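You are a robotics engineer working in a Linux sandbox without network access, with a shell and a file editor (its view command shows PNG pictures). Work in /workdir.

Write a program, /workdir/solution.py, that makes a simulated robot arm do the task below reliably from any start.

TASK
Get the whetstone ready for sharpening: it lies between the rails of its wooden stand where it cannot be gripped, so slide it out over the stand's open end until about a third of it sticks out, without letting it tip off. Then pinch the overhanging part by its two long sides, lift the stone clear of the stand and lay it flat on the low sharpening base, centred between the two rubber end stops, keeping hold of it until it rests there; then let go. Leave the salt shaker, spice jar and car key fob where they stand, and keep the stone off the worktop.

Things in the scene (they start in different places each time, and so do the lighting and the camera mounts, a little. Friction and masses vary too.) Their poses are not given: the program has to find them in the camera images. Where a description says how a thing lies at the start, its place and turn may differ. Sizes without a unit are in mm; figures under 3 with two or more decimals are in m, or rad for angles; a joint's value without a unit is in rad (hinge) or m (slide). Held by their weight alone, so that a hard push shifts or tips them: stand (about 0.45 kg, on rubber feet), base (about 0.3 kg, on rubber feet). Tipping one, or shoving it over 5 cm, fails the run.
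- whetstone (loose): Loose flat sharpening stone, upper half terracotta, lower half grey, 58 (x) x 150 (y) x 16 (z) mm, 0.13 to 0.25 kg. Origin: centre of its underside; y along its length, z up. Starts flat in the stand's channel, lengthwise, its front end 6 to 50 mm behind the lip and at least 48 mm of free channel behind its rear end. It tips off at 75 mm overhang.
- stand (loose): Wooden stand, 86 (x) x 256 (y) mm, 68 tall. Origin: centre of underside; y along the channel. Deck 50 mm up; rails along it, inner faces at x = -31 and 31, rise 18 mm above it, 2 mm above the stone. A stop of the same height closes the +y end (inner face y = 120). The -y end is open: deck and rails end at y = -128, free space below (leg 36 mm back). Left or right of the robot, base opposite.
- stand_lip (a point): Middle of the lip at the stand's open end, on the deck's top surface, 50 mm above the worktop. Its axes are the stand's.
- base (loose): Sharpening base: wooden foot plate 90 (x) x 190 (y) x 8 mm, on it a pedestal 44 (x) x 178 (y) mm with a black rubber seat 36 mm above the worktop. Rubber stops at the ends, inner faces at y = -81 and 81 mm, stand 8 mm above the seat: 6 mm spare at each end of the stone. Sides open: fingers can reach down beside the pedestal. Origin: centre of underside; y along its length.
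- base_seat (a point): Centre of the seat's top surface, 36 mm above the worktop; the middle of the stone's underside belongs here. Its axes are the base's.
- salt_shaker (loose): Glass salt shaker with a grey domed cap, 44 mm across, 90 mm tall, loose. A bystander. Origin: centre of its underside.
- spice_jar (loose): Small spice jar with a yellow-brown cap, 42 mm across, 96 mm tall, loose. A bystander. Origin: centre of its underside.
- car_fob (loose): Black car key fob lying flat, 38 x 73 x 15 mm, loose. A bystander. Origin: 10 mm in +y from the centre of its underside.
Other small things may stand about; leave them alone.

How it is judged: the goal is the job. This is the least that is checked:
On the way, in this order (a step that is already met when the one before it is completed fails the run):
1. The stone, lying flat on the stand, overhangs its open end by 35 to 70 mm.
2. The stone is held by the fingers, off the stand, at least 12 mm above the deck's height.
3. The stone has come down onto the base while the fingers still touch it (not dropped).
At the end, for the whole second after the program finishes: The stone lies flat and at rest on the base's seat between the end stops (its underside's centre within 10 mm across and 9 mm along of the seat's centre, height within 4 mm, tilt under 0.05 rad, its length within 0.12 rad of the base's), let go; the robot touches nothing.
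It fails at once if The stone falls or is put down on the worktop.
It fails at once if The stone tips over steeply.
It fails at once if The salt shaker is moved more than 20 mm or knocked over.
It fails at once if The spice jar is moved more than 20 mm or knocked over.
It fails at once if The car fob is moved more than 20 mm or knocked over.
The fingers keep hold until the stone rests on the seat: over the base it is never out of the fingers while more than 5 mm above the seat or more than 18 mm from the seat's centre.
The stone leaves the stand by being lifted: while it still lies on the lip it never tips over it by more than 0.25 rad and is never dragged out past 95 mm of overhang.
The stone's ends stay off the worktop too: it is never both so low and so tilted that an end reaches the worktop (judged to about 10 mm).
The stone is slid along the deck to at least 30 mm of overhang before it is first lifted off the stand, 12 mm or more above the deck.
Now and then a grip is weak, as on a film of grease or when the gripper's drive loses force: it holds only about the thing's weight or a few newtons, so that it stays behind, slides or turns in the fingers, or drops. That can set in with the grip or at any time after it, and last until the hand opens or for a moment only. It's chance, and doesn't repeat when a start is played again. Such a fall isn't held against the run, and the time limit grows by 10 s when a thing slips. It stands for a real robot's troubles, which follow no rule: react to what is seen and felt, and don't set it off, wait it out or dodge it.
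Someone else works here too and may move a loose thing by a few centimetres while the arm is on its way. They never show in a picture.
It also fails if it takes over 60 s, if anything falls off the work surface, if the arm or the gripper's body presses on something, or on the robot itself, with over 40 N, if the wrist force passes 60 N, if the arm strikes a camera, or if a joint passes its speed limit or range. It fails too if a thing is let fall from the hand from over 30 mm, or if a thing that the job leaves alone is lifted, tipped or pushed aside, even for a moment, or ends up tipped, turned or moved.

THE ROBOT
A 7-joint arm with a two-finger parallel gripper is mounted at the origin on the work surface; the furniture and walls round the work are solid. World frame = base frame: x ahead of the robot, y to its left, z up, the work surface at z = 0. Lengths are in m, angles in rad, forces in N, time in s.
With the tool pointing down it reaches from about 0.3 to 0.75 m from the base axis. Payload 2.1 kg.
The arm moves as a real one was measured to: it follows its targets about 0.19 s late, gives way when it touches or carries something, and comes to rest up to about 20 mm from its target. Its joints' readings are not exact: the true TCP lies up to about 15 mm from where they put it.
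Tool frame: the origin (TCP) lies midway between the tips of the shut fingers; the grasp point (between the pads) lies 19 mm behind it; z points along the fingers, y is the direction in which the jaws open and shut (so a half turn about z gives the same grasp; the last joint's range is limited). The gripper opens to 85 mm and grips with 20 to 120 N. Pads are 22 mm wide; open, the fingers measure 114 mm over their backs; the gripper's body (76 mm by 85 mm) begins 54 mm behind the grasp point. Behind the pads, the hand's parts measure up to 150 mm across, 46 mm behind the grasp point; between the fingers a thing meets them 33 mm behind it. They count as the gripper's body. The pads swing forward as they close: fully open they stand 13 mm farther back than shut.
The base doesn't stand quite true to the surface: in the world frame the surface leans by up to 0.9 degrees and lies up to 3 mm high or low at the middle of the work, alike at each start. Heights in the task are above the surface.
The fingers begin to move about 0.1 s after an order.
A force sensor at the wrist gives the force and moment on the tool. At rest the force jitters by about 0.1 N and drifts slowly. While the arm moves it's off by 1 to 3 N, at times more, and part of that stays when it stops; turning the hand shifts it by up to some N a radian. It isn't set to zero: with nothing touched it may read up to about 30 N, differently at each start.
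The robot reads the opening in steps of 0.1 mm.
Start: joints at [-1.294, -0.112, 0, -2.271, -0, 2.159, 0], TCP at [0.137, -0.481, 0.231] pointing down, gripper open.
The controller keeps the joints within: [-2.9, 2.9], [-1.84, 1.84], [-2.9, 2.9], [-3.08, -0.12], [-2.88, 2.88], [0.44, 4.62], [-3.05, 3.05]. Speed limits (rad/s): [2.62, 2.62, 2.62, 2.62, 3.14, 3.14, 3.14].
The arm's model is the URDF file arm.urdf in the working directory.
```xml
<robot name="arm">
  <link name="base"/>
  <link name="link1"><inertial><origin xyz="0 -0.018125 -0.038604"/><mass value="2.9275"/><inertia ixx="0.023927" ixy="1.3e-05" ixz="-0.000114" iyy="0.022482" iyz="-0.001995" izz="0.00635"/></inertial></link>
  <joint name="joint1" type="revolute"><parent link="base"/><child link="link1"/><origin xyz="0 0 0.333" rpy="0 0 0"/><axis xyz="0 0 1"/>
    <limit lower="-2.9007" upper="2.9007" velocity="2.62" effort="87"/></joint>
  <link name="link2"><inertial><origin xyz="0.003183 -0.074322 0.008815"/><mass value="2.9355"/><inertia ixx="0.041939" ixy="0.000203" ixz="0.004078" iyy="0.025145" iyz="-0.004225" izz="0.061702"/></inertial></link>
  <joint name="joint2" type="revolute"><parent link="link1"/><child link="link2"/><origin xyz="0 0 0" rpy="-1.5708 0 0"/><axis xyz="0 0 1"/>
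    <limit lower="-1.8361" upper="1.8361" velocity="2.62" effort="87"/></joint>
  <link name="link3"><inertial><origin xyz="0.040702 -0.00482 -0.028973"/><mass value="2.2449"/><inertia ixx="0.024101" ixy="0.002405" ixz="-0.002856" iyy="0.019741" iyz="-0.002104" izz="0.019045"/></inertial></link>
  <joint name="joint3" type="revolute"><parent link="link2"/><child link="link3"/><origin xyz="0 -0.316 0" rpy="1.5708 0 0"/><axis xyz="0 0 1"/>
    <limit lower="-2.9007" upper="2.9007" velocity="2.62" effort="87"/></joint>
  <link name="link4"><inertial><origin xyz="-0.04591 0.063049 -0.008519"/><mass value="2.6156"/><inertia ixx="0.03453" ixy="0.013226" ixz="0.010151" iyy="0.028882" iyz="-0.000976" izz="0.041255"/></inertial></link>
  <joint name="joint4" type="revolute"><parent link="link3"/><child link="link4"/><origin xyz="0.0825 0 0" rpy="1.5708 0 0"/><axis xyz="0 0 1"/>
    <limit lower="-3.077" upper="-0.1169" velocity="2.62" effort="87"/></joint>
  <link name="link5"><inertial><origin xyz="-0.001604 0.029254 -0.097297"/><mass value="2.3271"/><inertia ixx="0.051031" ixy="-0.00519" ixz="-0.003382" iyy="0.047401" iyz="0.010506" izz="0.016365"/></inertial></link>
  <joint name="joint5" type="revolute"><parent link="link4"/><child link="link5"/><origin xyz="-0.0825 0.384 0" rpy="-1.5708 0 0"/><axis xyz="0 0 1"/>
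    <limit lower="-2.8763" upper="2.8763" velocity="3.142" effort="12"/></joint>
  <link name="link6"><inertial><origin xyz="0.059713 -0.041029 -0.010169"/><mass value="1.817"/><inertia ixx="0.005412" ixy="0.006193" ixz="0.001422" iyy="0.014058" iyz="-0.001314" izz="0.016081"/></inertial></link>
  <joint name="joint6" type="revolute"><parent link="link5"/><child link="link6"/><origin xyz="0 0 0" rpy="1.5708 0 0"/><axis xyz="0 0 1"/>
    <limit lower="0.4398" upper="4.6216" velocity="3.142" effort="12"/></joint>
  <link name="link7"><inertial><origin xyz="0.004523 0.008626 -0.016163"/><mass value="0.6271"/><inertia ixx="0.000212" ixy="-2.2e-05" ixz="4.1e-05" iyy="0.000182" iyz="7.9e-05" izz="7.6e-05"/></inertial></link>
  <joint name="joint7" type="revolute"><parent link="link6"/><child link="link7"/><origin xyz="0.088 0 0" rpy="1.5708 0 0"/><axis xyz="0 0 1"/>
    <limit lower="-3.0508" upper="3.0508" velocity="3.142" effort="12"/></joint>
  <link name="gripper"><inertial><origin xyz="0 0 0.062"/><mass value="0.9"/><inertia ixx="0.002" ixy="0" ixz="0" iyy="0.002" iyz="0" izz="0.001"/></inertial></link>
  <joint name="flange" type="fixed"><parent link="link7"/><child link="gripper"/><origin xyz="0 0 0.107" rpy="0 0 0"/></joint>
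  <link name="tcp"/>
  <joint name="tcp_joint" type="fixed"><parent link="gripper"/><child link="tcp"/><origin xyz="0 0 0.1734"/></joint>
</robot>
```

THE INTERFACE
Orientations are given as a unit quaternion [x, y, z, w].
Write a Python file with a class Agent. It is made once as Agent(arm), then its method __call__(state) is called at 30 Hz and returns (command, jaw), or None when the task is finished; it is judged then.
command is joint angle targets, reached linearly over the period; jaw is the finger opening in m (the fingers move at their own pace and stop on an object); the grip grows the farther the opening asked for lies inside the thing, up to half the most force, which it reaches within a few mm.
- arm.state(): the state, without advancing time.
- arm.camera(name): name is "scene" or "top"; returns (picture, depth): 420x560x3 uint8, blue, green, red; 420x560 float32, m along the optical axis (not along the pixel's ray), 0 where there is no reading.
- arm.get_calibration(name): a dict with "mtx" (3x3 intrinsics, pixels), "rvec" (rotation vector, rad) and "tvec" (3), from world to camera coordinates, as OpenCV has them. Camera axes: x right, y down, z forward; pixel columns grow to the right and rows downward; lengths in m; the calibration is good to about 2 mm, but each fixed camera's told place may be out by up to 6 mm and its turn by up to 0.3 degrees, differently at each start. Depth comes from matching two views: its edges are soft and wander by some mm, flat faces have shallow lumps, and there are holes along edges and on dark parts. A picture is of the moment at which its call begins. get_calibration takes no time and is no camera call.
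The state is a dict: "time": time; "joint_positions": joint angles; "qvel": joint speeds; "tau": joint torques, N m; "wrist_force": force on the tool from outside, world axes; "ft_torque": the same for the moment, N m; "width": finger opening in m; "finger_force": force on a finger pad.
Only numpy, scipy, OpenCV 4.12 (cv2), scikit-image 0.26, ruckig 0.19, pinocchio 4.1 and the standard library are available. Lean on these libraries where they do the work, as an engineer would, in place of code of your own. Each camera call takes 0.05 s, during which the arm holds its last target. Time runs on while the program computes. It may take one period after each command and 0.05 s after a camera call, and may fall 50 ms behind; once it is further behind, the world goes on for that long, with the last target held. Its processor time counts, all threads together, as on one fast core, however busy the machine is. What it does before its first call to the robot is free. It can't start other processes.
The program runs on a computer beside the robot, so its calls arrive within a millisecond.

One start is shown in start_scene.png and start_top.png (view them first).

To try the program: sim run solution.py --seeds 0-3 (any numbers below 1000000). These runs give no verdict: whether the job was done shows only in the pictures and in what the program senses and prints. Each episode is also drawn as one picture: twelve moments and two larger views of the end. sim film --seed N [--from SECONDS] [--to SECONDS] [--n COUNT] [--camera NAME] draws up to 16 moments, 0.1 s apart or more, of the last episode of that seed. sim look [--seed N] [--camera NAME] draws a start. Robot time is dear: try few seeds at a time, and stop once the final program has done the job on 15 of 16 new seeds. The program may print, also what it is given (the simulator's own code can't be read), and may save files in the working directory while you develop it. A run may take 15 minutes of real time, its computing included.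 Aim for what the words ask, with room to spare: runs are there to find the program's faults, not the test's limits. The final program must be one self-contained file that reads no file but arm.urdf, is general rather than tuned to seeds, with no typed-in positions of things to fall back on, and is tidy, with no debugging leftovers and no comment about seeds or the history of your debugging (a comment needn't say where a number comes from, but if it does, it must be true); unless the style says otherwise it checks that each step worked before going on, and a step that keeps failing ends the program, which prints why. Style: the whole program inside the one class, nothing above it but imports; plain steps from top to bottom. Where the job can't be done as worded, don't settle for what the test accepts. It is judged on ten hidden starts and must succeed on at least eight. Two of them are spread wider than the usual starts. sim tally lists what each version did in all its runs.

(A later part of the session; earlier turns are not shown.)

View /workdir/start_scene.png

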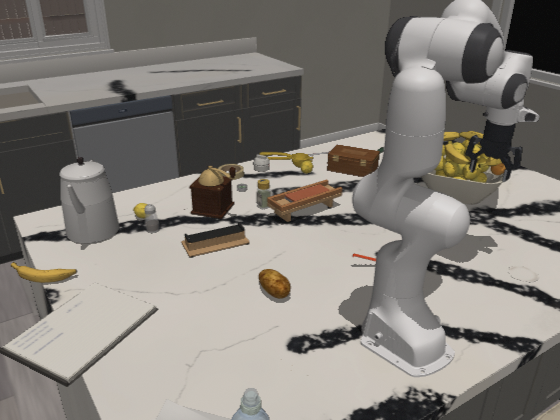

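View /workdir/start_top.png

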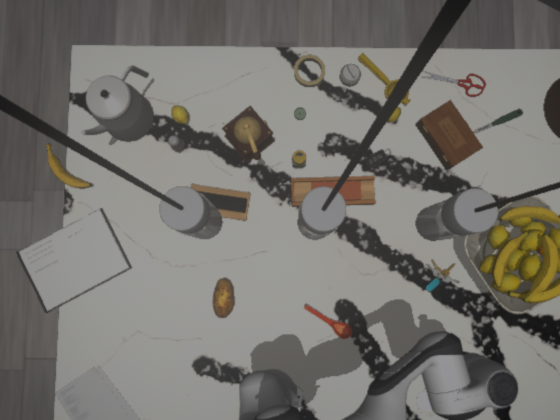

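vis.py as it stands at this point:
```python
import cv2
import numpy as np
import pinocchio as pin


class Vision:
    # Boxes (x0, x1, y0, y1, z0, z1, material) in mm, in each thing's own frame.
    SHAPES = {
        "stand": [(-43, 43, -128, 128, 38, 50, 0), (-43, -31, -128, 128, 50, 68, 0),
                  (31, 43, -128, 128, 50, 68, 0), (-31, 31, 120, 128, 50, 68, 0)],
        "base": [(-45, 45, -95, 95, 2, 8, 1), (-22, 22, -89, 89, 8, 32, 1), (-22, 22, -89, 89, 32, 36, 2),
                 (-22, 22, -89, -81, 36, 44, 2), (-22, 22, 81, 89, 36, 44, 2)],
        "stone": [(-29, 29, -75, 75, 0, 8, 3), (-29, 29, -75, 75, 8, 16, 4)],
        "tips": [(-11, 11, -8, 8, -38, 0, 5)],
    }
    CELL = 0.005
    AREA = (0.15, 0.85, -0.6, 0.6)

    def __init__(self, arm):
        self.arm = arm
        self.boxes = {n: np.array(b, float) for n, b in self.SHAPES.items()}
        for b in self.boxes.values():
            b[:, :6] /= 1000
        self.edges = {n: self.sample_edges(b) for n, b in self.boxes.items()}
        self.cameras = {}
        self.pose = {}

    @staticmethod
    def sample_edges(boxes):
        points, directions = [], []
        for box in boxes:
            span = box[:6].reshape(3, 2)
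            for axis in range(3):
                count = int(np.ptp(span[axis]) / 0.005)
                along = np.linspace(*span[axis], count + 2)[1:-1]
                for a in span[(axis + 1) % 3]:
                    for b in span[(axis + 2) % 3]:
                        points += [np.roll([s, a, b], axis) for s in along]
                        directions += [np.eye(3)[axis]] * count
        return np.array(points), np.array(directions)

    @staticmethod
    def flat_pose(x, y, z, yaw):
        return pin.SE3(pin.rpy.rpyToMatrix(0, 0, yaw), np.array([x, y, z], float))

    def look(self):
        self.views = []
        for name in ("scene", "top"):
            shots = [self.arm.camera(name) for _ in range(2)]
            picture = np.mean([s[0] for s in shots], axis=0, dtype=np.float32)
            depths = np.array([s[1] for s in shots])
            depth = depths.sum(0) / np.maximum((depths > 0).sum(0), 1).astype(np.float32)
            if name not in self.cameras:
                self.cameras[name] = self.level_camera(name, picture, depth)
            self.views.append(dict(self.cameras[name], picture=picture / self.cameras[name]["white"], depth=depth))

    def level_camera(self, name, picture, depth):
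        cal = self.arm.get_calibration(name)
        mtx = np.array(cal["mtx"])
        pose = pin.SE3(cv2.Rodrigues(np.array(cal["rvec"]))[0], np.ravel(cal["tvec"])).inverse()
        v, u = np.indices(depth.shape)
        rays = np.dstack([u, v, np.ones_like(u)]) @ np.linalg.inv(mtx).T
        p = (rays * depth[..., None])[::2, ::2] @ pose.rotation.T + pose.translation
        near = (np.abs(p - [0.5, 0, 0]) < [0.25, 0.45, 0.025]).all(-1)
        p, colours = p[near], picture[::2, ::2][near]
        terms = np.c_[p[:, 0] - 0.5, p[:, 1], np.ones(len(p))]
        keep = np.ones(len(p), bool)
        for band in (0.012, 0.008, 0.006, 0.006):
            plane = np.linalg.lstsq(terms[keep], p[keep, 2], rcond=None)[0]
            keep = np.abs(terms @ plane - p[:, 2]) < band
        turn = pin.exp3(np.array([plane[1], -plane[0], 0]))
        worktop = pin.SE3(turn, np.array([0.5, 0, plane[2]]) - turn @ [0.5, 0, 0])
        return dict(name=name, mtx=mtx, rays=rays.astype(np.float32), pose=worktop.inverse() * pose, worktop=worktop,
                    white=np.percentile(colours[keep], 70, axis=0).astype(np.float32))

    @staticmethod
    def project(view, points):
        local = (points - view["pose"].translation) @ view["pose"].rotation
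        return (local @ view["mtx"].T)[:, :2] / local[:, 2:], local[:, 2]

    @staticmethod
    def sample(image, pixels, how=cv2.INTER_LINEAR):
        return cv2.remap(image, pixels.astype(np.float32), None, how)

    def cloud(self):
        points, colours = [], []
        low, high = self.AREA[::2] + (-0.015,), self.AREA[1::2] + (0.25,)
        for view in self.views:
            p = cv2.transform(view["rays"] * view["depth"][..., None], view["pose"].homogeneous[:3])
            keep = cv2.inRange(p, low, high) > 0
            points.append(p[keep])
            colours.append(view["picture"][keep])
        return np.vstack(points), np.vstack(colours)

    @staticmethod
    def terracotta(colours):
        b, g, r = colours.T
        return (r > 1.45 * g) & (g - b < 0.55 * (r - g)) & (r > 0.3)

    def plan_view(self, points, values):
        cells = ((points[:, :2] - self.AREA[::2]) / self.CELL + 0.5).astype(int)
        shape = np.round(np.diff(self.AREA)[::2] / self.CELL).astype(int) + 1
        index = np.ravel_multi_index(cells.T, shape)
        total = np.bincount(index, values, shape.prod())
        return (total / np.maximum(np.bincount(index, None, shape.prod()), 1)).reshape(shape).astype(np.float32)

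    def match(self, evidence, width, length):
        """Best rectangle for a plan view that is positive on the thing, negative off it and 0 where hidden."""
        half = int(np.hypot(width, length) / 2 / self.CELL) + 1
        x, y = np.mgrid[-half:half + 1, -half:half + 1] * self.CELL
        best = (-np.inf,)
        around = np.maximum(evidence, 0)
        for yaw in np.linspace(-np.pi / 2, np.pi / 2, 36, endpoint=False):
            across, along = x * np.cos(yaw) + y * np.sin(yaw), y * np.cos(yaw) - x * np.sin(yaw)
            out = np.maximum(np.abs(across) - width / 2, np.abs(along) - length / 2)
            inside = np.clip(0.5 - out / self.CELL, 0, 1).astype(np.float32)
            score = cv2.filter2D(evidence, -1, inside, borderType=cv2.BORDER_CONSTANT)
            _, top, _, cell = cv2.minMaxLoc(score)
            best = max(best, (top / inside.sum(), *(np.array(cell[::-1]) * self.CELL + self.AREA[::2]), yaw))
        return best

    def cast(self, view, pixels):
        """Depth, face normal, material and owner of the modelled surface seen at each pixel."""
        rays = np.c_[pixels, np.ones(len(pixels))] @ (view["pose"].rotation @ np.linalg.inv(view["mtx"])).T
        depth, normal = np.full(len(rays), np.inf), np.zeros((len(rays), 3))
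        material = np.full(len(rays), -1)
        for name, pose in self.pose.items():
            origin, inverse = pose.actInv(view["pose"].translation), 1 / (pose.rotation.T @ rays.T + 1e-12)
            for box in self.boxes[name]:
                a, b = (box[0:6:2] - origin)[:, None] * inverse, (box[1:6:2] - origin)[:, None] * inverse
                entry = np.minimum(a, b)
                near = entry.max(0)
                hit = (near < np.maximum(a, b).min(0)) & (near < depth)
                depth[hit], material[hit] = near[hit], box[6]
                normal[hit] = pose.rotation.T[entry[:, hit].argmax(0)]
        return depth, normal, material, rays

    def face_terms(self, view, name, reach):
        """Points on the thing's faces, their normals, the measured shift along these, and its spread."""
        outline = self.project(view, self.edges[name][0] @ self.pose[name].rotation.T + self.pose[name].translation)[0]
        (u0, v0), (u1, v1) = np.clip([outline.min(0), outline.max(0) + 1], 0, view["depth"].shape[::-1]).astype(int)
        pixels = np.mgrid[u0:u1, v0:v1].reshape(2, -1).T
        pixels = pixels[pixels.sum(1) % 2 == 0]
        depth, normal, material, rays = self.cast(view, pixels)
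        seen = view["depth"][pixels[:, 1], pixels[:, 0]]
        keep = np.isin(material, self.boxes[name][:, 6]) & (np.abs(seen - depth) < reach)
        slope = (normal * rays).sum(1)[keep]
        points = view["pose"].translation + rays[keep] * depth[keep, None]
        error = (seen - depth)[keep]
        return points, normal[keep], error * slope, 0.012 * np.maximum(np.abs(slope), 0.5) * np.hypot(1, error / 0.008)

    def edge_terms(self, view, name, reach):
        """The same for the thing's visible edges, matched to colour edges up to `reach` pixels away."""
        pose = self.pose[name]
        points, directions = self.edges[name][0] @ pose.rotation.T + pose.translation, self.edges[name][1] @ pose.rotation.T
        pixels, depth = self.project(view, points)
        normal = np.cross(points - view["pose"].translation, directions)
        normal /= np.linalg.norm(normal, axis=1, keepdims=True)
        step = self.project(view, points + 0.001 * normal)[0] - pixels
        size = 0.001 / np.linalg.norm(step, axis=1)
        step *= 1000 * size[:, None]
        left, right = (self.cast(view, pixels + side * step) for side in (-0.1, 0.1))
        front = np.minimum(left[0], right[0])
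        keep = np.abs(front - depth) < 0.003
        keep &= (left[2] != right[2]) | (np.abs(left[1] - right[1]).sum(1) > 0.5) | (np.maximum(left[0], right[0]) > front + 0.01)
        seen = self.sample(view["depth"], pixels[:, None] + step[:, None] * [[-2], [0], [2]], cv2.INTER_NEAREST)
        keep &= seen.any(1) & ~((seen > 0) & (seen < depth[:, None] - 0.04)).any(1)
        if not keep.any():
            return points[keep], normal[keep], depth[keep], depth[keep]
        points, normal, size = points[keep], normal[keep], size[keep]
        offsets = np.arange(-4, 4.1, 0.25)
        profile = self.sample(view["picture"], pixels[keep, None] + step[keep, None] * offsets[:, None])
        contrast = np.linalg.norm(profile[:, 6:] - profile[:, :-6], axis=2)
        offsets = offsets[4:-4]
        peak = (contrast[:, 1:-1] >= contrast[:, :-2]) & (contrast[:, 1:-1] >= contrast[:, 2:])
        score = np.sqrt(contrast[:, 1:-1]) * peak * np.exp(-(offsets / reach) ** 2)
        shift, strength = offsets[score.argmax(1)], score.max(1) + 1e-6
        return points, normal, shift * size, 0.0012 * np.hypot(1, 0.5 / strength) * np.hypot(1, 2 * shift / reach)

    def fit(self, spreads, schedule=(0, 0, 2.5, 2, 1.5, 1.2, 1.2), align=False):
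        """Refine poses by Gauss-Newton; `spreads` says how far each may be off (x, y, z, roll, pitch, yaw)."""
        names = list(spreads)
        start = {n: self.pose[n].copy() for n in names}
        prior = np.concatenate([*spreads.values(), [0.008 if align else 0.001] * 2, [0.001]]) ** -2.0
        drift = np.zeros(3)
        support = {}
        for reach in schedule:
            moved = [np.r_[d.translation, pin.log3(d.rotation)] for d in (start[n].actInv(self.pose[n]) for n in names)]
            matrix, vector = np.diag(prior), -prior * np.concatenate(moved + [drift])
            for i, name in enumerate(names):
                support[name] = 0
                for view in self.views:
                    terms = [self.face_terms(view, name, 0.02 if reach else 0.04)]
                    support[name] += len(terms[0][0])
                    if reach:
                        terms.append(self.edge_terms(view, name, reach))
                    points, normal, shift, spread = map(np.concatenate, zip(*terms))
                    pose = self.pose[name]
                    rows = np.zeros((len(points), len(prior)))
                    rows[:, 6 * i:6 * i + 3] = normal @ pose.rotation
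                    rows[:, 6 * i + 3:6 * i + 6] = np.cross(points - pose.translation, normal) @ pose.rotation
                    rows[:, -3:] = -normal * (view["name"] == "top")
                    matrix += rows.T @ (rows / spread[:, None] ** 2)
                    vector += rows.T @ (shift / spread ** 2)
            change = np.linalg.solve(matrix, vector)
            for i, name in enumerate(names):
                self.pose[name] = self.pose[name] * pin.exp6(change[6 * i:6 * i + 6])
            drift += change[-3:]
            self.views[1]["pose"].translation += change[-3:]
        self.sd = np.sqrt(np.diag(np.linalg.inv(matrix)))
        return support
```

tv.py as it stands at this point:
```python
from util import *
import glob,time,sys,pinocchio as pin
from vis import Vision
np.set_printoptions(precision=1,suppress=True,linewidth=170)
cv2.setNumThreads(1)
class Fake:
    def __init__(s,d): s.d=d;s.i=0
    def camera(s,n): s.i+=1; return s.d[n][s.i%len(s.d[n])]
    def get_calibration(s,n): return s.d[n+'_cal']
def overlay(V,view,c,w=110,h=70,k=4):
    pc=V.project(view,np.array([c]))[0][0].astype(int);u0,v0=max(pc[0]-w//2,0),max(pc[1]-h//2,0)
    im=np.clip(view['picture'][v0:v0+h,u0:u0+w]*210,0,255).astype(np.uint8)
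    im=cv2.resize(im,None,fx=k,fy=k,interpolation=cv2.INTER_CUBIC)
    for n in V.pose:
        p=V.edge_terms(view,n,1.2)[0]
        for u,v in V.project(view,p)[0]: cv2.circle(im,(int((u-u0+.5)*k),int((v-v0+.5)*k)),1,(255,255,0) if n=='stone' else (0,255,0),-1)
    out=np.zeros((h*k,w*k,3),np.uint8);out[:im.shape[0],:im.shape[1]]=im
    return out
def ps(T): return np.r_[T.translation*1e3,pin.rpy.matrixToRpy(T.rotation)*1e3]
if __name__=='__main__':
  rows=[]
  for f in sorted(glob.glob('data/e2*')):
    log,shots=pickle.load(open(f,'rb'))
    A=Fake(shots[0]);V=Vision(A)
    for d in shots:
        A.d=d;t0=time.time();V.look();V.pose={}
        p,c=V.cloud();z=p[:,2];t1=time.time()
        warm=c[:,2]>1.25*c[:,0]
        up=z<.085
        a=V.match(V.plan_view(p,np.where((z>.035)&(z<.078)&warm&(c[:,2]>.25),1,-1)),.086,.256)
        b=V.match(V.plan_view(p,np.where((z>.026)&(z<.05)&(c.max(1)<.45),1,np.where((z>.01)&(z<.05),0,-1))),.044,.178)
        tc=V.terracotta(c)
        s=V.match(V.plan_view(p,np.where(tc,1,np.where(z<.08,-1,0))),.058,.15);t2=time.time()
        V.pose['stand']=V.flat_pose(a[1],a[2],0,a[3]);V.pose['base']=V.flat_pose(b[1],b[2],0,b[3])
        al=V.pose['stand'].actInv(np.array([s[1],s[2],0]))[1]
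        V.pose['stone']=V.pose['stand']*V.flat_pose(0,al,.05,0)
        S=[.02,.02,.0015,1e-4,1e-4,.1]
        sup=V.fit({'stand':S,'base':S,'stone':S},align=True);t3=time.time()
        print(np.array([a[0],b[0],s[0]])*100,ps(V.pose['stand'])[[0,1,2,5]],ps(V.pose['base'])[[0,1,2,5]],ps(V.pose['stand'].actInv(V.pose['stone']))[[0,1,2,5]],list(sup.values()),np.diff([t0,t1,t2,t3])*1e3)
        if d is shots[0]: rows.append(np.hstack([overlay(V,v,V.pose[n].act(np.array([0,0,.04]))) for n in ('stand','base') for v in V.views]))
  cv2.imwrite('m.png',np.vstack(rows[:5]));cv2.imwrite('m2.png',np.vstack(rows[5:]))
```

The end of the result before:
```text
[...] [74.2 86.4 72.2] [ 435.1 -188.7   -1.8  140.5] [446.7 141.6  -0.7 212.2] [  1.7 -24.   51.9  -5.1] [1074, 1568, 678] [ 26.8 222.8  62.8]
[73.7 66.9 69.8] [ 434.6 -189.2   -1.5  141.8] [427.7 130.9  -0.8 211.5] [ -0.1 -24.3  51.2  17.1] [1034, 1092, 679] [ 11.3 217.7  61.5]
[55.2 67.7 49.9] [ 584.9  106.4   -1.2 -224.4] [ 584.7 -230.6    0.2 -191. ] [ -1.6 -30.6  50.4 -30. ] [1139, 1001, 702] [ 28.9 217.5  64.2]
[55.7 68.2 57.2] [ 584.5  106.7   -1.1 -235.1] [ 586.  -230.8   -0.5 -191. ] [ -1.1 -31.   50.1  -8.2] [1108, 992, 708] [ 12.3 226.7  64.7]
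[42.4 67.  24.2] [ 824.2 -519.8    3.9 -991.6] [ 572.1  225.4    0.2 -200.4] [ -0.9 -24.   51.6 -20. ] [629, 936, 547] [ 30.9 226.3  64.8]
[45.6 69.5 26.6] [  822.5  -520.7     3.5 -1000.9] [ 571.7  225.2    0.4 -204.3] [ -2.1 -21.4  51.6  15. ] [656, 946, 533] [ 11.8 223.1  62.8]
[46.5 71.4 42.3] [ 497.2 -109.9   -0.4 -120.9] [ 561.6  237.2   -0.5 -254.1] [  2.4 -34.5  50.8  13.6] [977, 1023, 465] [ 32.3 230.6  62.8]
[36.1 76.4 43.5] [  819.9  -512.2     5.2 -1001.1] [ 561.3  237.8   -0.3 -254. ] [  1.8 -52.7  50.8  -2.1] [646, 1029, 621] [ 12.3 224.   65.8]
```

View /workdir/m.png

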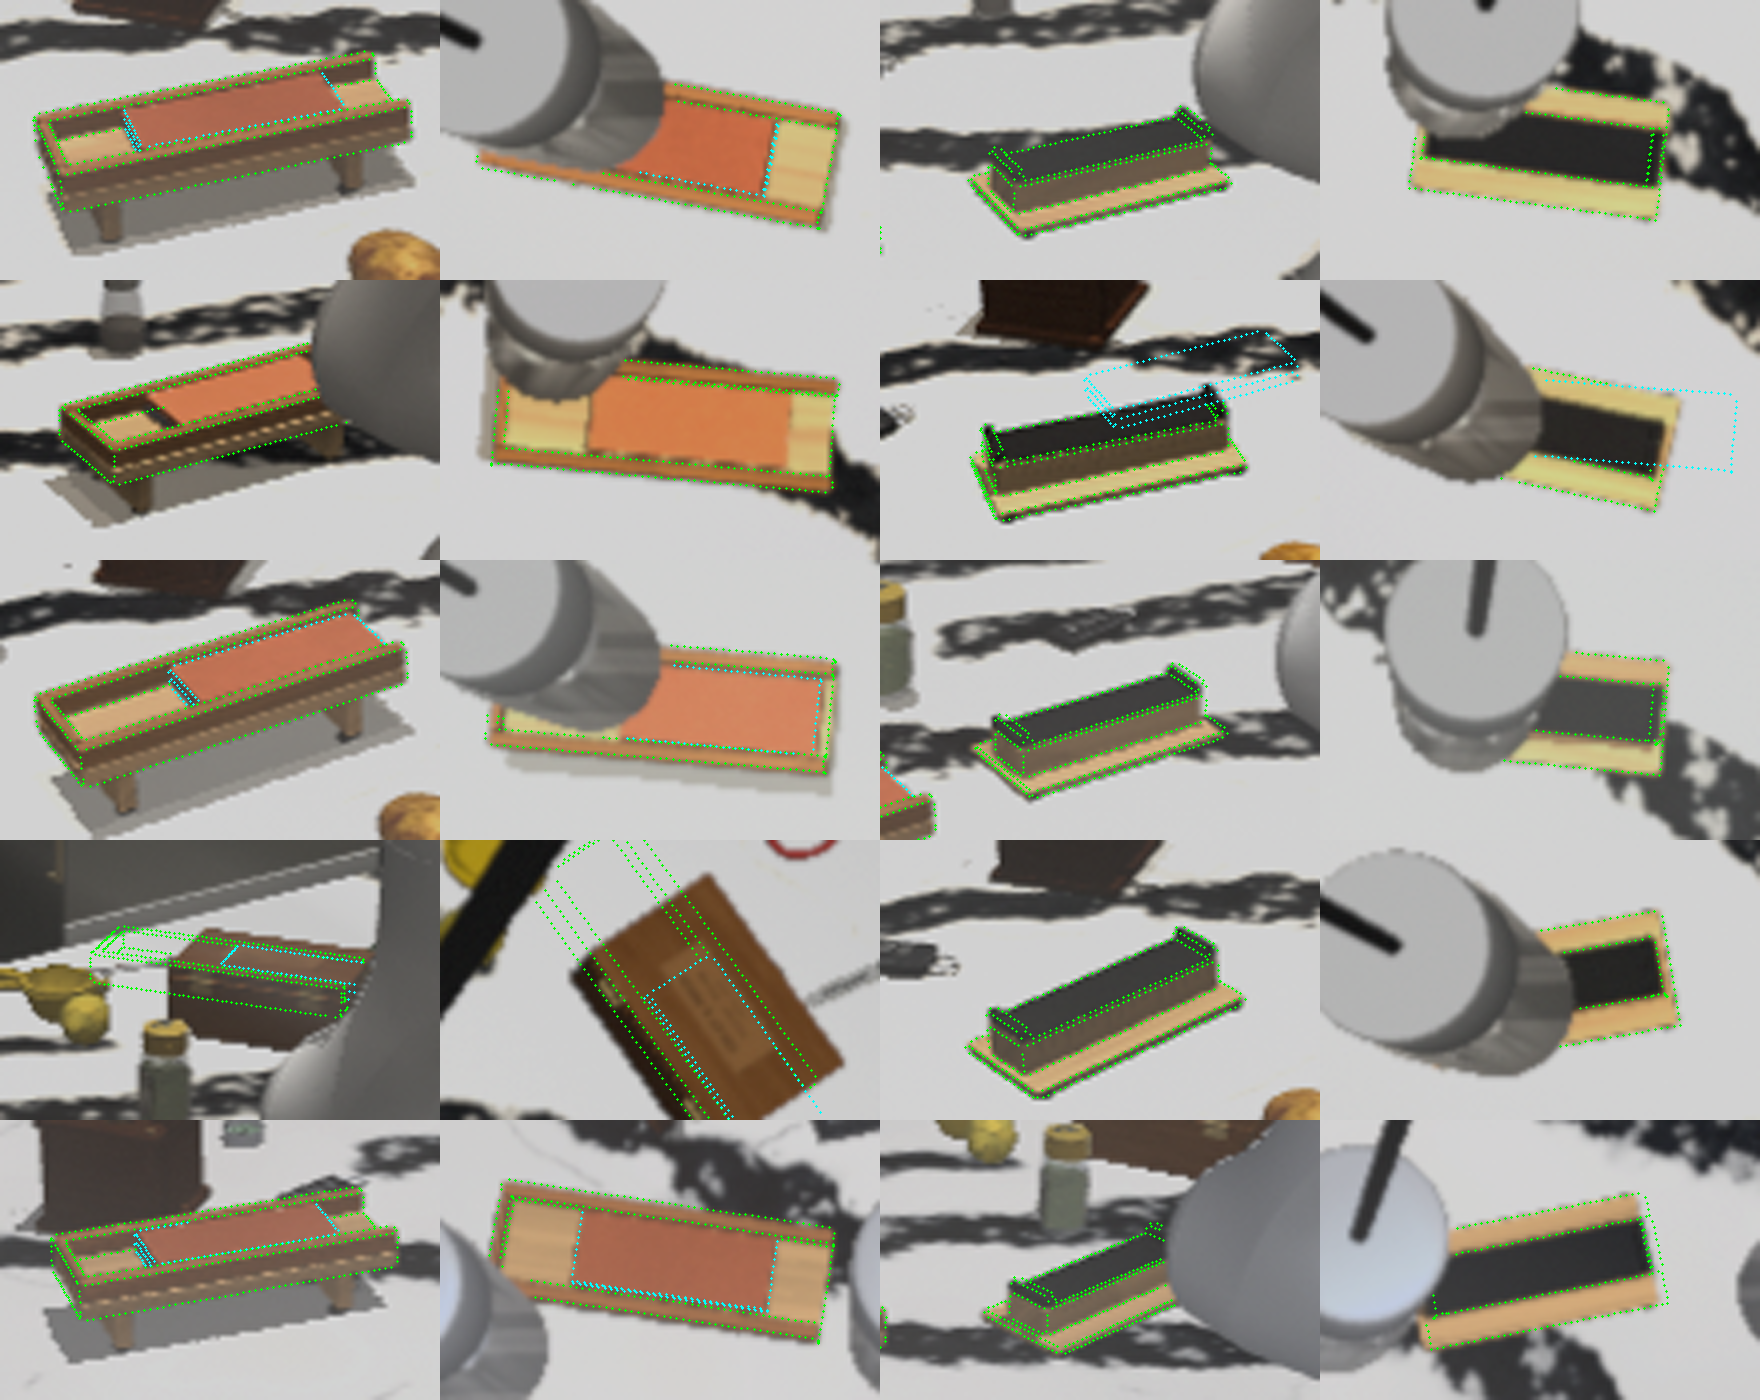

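```bash
cd /workdir; python3 - <<'E'
s=open('vis.py').read()
a=s.index('    def match(');b=s.index('    def cast(')
s=s[:a]+'''    def match(self, points, votes, width, length, near=None):
        """Share, x, y and yaw of the rectangle that best covers the points voting 1 and avoids those voting -1."""
        low, size = (self.AREA[::2], np.diff(self.AREA)[::2]) if near is None else (near[:2] - 0.2, np.full(2, 0.4))
        shape = np.round(size / self.CELL).astype(int)
        cells = np.floor((points[:, :2] - low) / self.CELL + 0.5).astype(int)
        keep = ((cells >= 0) & (cells < shape)).all(1)
        index = np.ravel_multi_index(cells[keep].T, shape)
        plan = np.bincount(index, votes[keep], shape.prod()) / np.maximum(np.bincount(index, None, shape.prod()), 1)
        plan = plan.reshape(shape).astype(np.float32)
        half = int(np.hypot(width, length) / 2 / self.CELL) + 5
        x, y = np.mgrid[-half:half + 1, -half:half + 1] * self.CELL
        best = (-np.inf,)
        for yaw in np.linspace(-np.pi / 2, np.pi / 2, 36, endpoint=False):
            across, along = x * np.cos(yaw) + y * np.sin(yaw), y * np.cos(yaw) - x * np.sin(yaw)
            out = np.maximum(np.abs(across) - width / 2, np.abs(along) - length / 2)
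            inside = np.clip(0.5 - out / self.CELL, 0, 1).astype(np.float32)
            rim = ((out > 0.005) & (out < 0.025)).astype(np.float32)
            score = (cv2.filter2D(plan, -1, inside, borderType=cv2.BORDER_CONSTANT)
                     - cv2.filter2D(np.maximum(plan, 0), -1, rim, borderType=cv2.BORDER_CONSTANT))
            _, top, _, cell = cv2.minMaxLoc(score)
            best = max(best, (top / inside.sum(), *(np.array(cell[::-1]) * self.CELL + low), yaw))
        return best

'''+s[b:]
a=s.index('        front = np.minimum(');b=s.index('    def fit(')
s=s[:a]+'''        far = np.maximum(left[0], right[0])
        keep = far > depth - 0.002
        keep &= (left[2] != right[2]) | (np.abs(left[1] - right[1]).sum(1) > 0.5) | (far > np.minimum(left[0], right[0]) + 0.01)
        seen = self.sample(view["depth"], pixels[:, None] + step[:, None] * [[-2], [0], [2]], cv2.INTER_NEAREST)
        keep &= seen.any(1) & ~((seen > 0) & (seen < depth[:, None] - 0.05)).any(1)
        if keep.sum() < 10:
            return points[:0], normal[:0], depth[:0], depth[:0]
        points, normal, size, pixels, step = points[keep], normal[keep], size[keep], pixels[keep], step[keep]
        offsets = np.arange(-32, 33) / 4
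        profile = self.sample(view["picture"], pixels[:, None] + step[:, None] * offsets[:, None])
        contrast = np.sqrt(np.linalg.norm(np.roll(profile, 3, 1) - np.roll(profile, -3, 1), axis=2))
        shifts = np.mgrid[-reach:reach + 0.1:0.5, -reach:reach + 0.1:0.5].reshape(2, -1)
        votes = np.take_along_axis(contrast, np.round(4 * step @ shifts).astype(int) + 32, 1).mean(0)
        agreed = step @ shifts[:, (votes - 0.002 * (shifts ** 2).sum(0)).argmax()]
        peak = (contrast >= np.roll(contrast, 1, 1)) & (contrast >= np.roll(contrast, -1, 1))
        score = contrast * peak * np.exp(-((offsets - agreed[:, None]) / 1.5) ** 2)
        shift, strength = offsets[score.argmax(1)], score.max(1) + 1e-6
        return points, normal, shift * size, 0.0012 * np.hypot(1, 0.5 / strength) * np.hypot(1, 1.5 * (shift - agreed))

'''+s[b:]
s=s.replace('schedule=(0, 0, 2.5, 2, 1.5, 1.2, 1.2)','schedule=(0, 0, 4, 3, 2, 1, 1)')
a=s.index('    @staticmethod\n    def terracotta');b=s.index('    def match(')
s=s[:a]+'''    @staticmethod
    def hsv(colours):
        return cv2.cvtColor(colours[None], cv2.COLOR_BGR2HSV)[0].T

'''+s[b:]
open('vis.py','w').write(s)
s=open('tv.py').read()
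a=s.index("if __name__")
s=s[:a]+'''if __name__=='__main__':
  rows=[];tips=[]
  m=pin.buildModelFromUrdf('arm.urdf');dd=m.createData()
  for f in sorted(glob.glob('data/e2*')):
    log,shots=pickle.load(open(f,'rb'))
    A=Fake(shots[0]);V=Vision(A)
    for d in shots:
        A.d=d;t0=time.time();V.look();V.pose={}
        p,c=V.cloud();z=p[:,2];t1=time.time()
        h,sa,va=V.hsv(c)
        warm=(h<50)&(sa>.2)&(va>.15)
        a=V.match(p,np.where((z>.035)&(z<.078)&warm,1,np.where(z>.09,0,-1)),.086,.256)
        b=V.match(p,np.where((z>.026)&(z<.05)&(va<.5)&(sa<.4),1,np.where((z>.01)&(z<.05)&warm|(z>.09),0,-1)),.044,.178)
        V.pose['stand']=V.flat_pose(a[1],a[2],0,a[3]);V.pose['base']=V.flat_pose(b[1],b[2],0,b[3])
        l=(p-V.pose['stand'].translation)@V.pose['stand'].rotation
        mid=(abs(l-[0,0,.066])<[.018,.02,.012]).all(1); h0,s0=np.median(h[mid]),np.median(sa[mid])
        tc=(abs(h-h0)<5)&(sa>.6*s0)
        s=V.match(p,np.where(tc&(z>.055),1,np.where(z<.08,-1,0)),.058,.15,V.pose['stand'].translation);t2=time.time()
        al=V.pose['stand'].actInv(np.array([s[1],s[2],0]))[1]
        V.pose['stone']=V.pose['stand']*V.flat_pose(0,al,.05,0)
        S=[.02,.02,.0015,1e-4,1e-4,.1]
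        sup=V.fit({'stand':S,'base':S,'stone':S},align=True);t3=time.time()
        print(np.array([a[0],b[0],s[0]])*100,ps(V.pose['stand'])[[0,1,2,5]],ps(V.pose['base'])[[0,1,2,5]],ps(V.pose['stand'].actInv(V.pose['stone']))[[0,1,2,5]],round(al*1e3),np.diff([t0,t1,t2,t3])*1e3)
        l=(p-V.pose['stand'].translation)@V.pose['stand'].rotation
        st=(abs(l-[0,al,.066])<[.02,.06,.012]).all(1);dk=(abs(l-[0,.1,.05])<[.02,.015,.008]).all(1);rl=(abs(abs(l)-[.037,0,.068])<[.004,.12,.006]).all(1)
        if d is shots[0]: print('     hue',*[np.percentile(h[k],[5,50,95]) for k in (st,dk,rl) if k.any()],np.median(sa[st]).round(2),np.median(va[st]).round(2))
        if d is shots[0]: rows.append(np.hstack([overlay(V,v,V.pose[n].act(np.array([0,0,.04]))) for n in ('stand','base') for v in V.views]))
        else:
            pin.framesForwardKinematics(m,dd,d['state']['joint_positions']);T=V.cameras['scene']['worktop'].actInv(dd.oMf[m.getFrameId('tcp')])
            k=(abs(p-T.translation-[0,0,.02])<[.04,.04,.04]).all(1);zl=np.percentile(z[k],2);k&=z<zl+.025
            V.pose['tips']=T.copy();V.pose['tips'].translation=np.r_[np.median(p[k,:2],0)+[.006,-.005],zl];c0=V.pose['tips'].translation-T.translation
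            V.fit({'tips':[.01]*3+[1e-4]*3});print('     tips',c0*1e3,(V.pose['tips'].translation-T.translation)*1e3,V.sd[:3]*1e3,k.sum())
            v=V.views[0];o=overlay(V,v,V.pose['tips'].act(np.array([0,0,-.02])),30,40,10)
            v2=dict(v,picture=np.dstack([np.clip((v['depth']-V.project(v,T.translation[None])[1])/.1+.5,0,1.2)]*3).astype(np.float32))
            tips.append(np.vstack([o,overlay(V,v2,V.pose['tips'].act(np.array([0,0,-.02])),30,40,10)]))
  cv2.imwrite('m.png',np.vstack(rows[:5]));cv2.imwrite('m2.png',np.vstack(rows[5:]));cv2.imwrite('p.png',np.vstack([np.hstack(tips[:5]),np.hstack(tips[5:])]))
'''
open('tv.py','w').write(s)
E
OMP_NUM_THREADS=1 python3 tv.py
```

View /workdir/p.png

View /workdir/m2.png

```text
[45.  64.9 42.7] [ 489.6  182.3   -1.2 -212.8] [ 462.4 -170.2    0.2 -163.8] [  5.4  -6.5  54.5 -40.8] -11 [ 47.8 349.1  86. ]
     hue [14.7 15.8 17.6] [29.4 31.4 38. ] [19.6 24.9 28.6] 0.54 0.85
[43.2 74.3 45.9] [ 489.7  182.8   -1.2 -214.8] [ 462.5 -170.4    0.2 -163.8] [   2.9   -6.8   53.5 -112.3] -8 [ 14.4 339.   77.2]
     tips [-2.7  7.7 -5.4] [-5.8  7.7 -5.1] [1.2 1.7 1.4] 49
[55.5 70.8 54.3] [ 489.2 -189.7   -0.  -109.2] [ 550.6  172.9   -0.3 -230.7] [  3.  -14.8  50.1  -2.1] -19 [ 34.9 330.2  75. ]
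     hue [19.4 22.2 23.4] [32.8 35.7 42.8] [23.3 27.  33. ] 0.65 1.01
[61.8 73.6 57.6] [ 489.3 -190.6   -0.2 -108.2] [ 550.9  172.3   -0.5 -230.3] [  2.7 -15.9  50.8 -10.5] -19 [ 11.3 330.4  73.3]
     tips [  6.2  -0.4 -15.1] [-1.2  8.2 -5. ] [1.2 1.7 1.3] 35
[46.2 64.9 54.9] [513.9 194.9  -0.2 -61. ] [ 550.8 -146.8   -0.4  -70.3] [  2.6 -43.2  49.2 -10.2] -45 [ 26.4 339.9  81. ]
     hue [15.9 18.9 19.9] [26.7 31.2 32.7] [21.8 27.  30.7] 0.55 1.01
[45.8 60.  57.8] [513.9 195.1  -0.2 -61.3] [ 550.9 -146.9   -0.5  -69.7] [  2.5 -43.5  48.7  -8.6] -45 [ 11.5 344.9  79.6]
     tips [-0.7  5.4 -3.4] [ -1.8  11.9 -10.9] [1.3 1.8 1.4] 56
[43.  71.6 57.1] [ 814.2 -505.7   15.9 -998.2] [531.8 184.1  -1.8 167.5] [ -1.4 -50.9  59.3  10.3] -44 [ 30.4 345.5  79.5]
     hue [23.1 27.9 29.7] [27.4 28.5 29.5] 0.64 0.52
[29.9 66.7 47.3] [ 504.3 -164.4   -1.  -128.3] [529.6 185.9  -0.5 163.1] [-14.7 -26.9  57.2   0. ] -30 [ 11.1 339.7  76.3]
     tips [ -4.9  -0.6 -16.6] [-11.    5.6  -8.1] [1.2 1.7 1.3] 50
[59.9 83.8 57.8] [ 598.4   84.6   -0.8 -176.5] [ 563.  -268.4   -0.3  168.3] [  5.1 -10.9  53.8   2.4] -10 [ 29.2 342.3  81.6]
     hue [14.6 16.  16.6] [29.6 31.6 32.3] [21.4 24.  24.9] 0.53 0.79
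[62.6 85.5 56.7] [ 598.8   84.1   -1.1 -175.7] [ 563.5 -268.4   -0.7  169.2] [  5.  -11.3  54.2   1.9] -10 [ 10.8 342.7  82. ]
     tips [-1.2  2.6 -8.8] [-9.5  7.8 -3.5] [1.2 1.7 1.3] 45
[62.6 74.4 61.3] [443.2 100.8  -0.2 142.6] [ 485.7 -264.3    0.7  -62. ] [  2.  -34.9  48.9  -2.1] -40 [ 29.3 356.6  91.2]
     hue [16.1 21.3 22.2] [26.4 42.9 47.5] [20.8 23.4 28.4] 0.66 1.01
[38.4 78.  46.9] [443.5 100.6  -0.4 145.4] [ 485.7 -264.9    0.8  -63.2] [ 12.6 -31.7  50.4  12.5] -43 [ 11.7 345.9  77. ]
     tips [ 14.5  -5.4 -10. ] [-1.6  4.9  0.6] [1.4 2.  1.5] 31
[72.8 83.4 77.8] [ 433.4 -187.6   -1.1  130.7] [446.9 142.1  -0.9 208.8] [  3.4 -23.2  48.4   1.4] -25 [ 27.1 348.5  87. ]
     hue [17.4 18.7 21.7] [29.4 32.  34.1] [18.7 25.6 27.8] 0.63 0.88
[73.1 68.1 74.2] [ 435.8 -189.    -2.1  147.9] [429.1 130.9  -1.4 207.2] [  2.5 -22.8  56.3 -15.3] -25 [ 11.  344.3  81.4]
     tips [-0.8  4.7 -7.3] [-9.6  8.6 -6.5] [1.4 2.  1.4] 39
[54.6 66.9 50.7] [ 584.5  109.9   -0.6 -235.1] [ 587.1 -229.6   -0.3 -174.5] [ -0.1 -39.3  48.8   5.6] -32 [ 31.3 354.1  84.4]
     hue [15.8 17.3 18. ] [26.7 30.8 31.6] [18.5 26.5 28.6] 0.6 0.72
[52.5 68.3 59.6] [ 584.2  109.4   -0.6 -236.3] [ 586.9 -229.5   -0.6 -187.5] [ -0.2 -38.5  48.5   3.2] -32 [ 11.1 346.5  81.7]
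     tips [ -4.8   1.3 -10.9] [-9.4  5.1 -8.2] [1.2 1.8 1.3] 40
[36.8 65.4 70.2] [  809.1  -511.2    22.9 -1003.7] [ 571.9  223.8    0.  -214.3] [ -1.8 -52.   54.7   3.1] -47 [ 27.4 347.4  80.6]
     hue [25.9 27.9 29.9] 0.58 0.53
[-0.1 48.5  0. ] [ 572.  -599.3   -0.3  347.7] [ 571.9  225.3    0.5 -202.2] [ -6.4 -47.7  50.  -27. ] -46 [ 11.5 349.7  66.4]
     tips [  1.4  -7.8 -11.5] [-6.6  2.7 -3.1] [1.4 1.8 1.4] 38
[43.3 70.2 45.1] [ 498.2 -110.3   -0.9 -120.9] [ 562.2  237.1   -0.8 -252.3] [  5.3 -30.8  55.5 -47.4] -40 [ 33.5 356.   83.3]
     hue [15.8 16.5 17.3] [31.8 32.8 33.6] [20.2 25.1 26.3] 0.5 0.74
[35.3 74.  45.8] [ 498.  -109.9   -0.8 -119.7] [ 562.1  237.1   -0.8 -252.2] [  5.  -31.9  55.8 -39.6] -35 [ 11.9 356.   80.2]
     tips [-1.  -1.  -5.6] [-4.9  1.  -3.5] [1.3 1.8 1.3] 42
numpy/_core/fromnumeric.py:3860: RuntimeWarning: Mean of empty slice.
  return _methods._mean(a, axis=axis, dtype=dtype,
numpy/_core/_methods.py:144: RuntimeWarning: invalid value encountered in divide
  ret = ret.dtype.type(ret / rcount)
```

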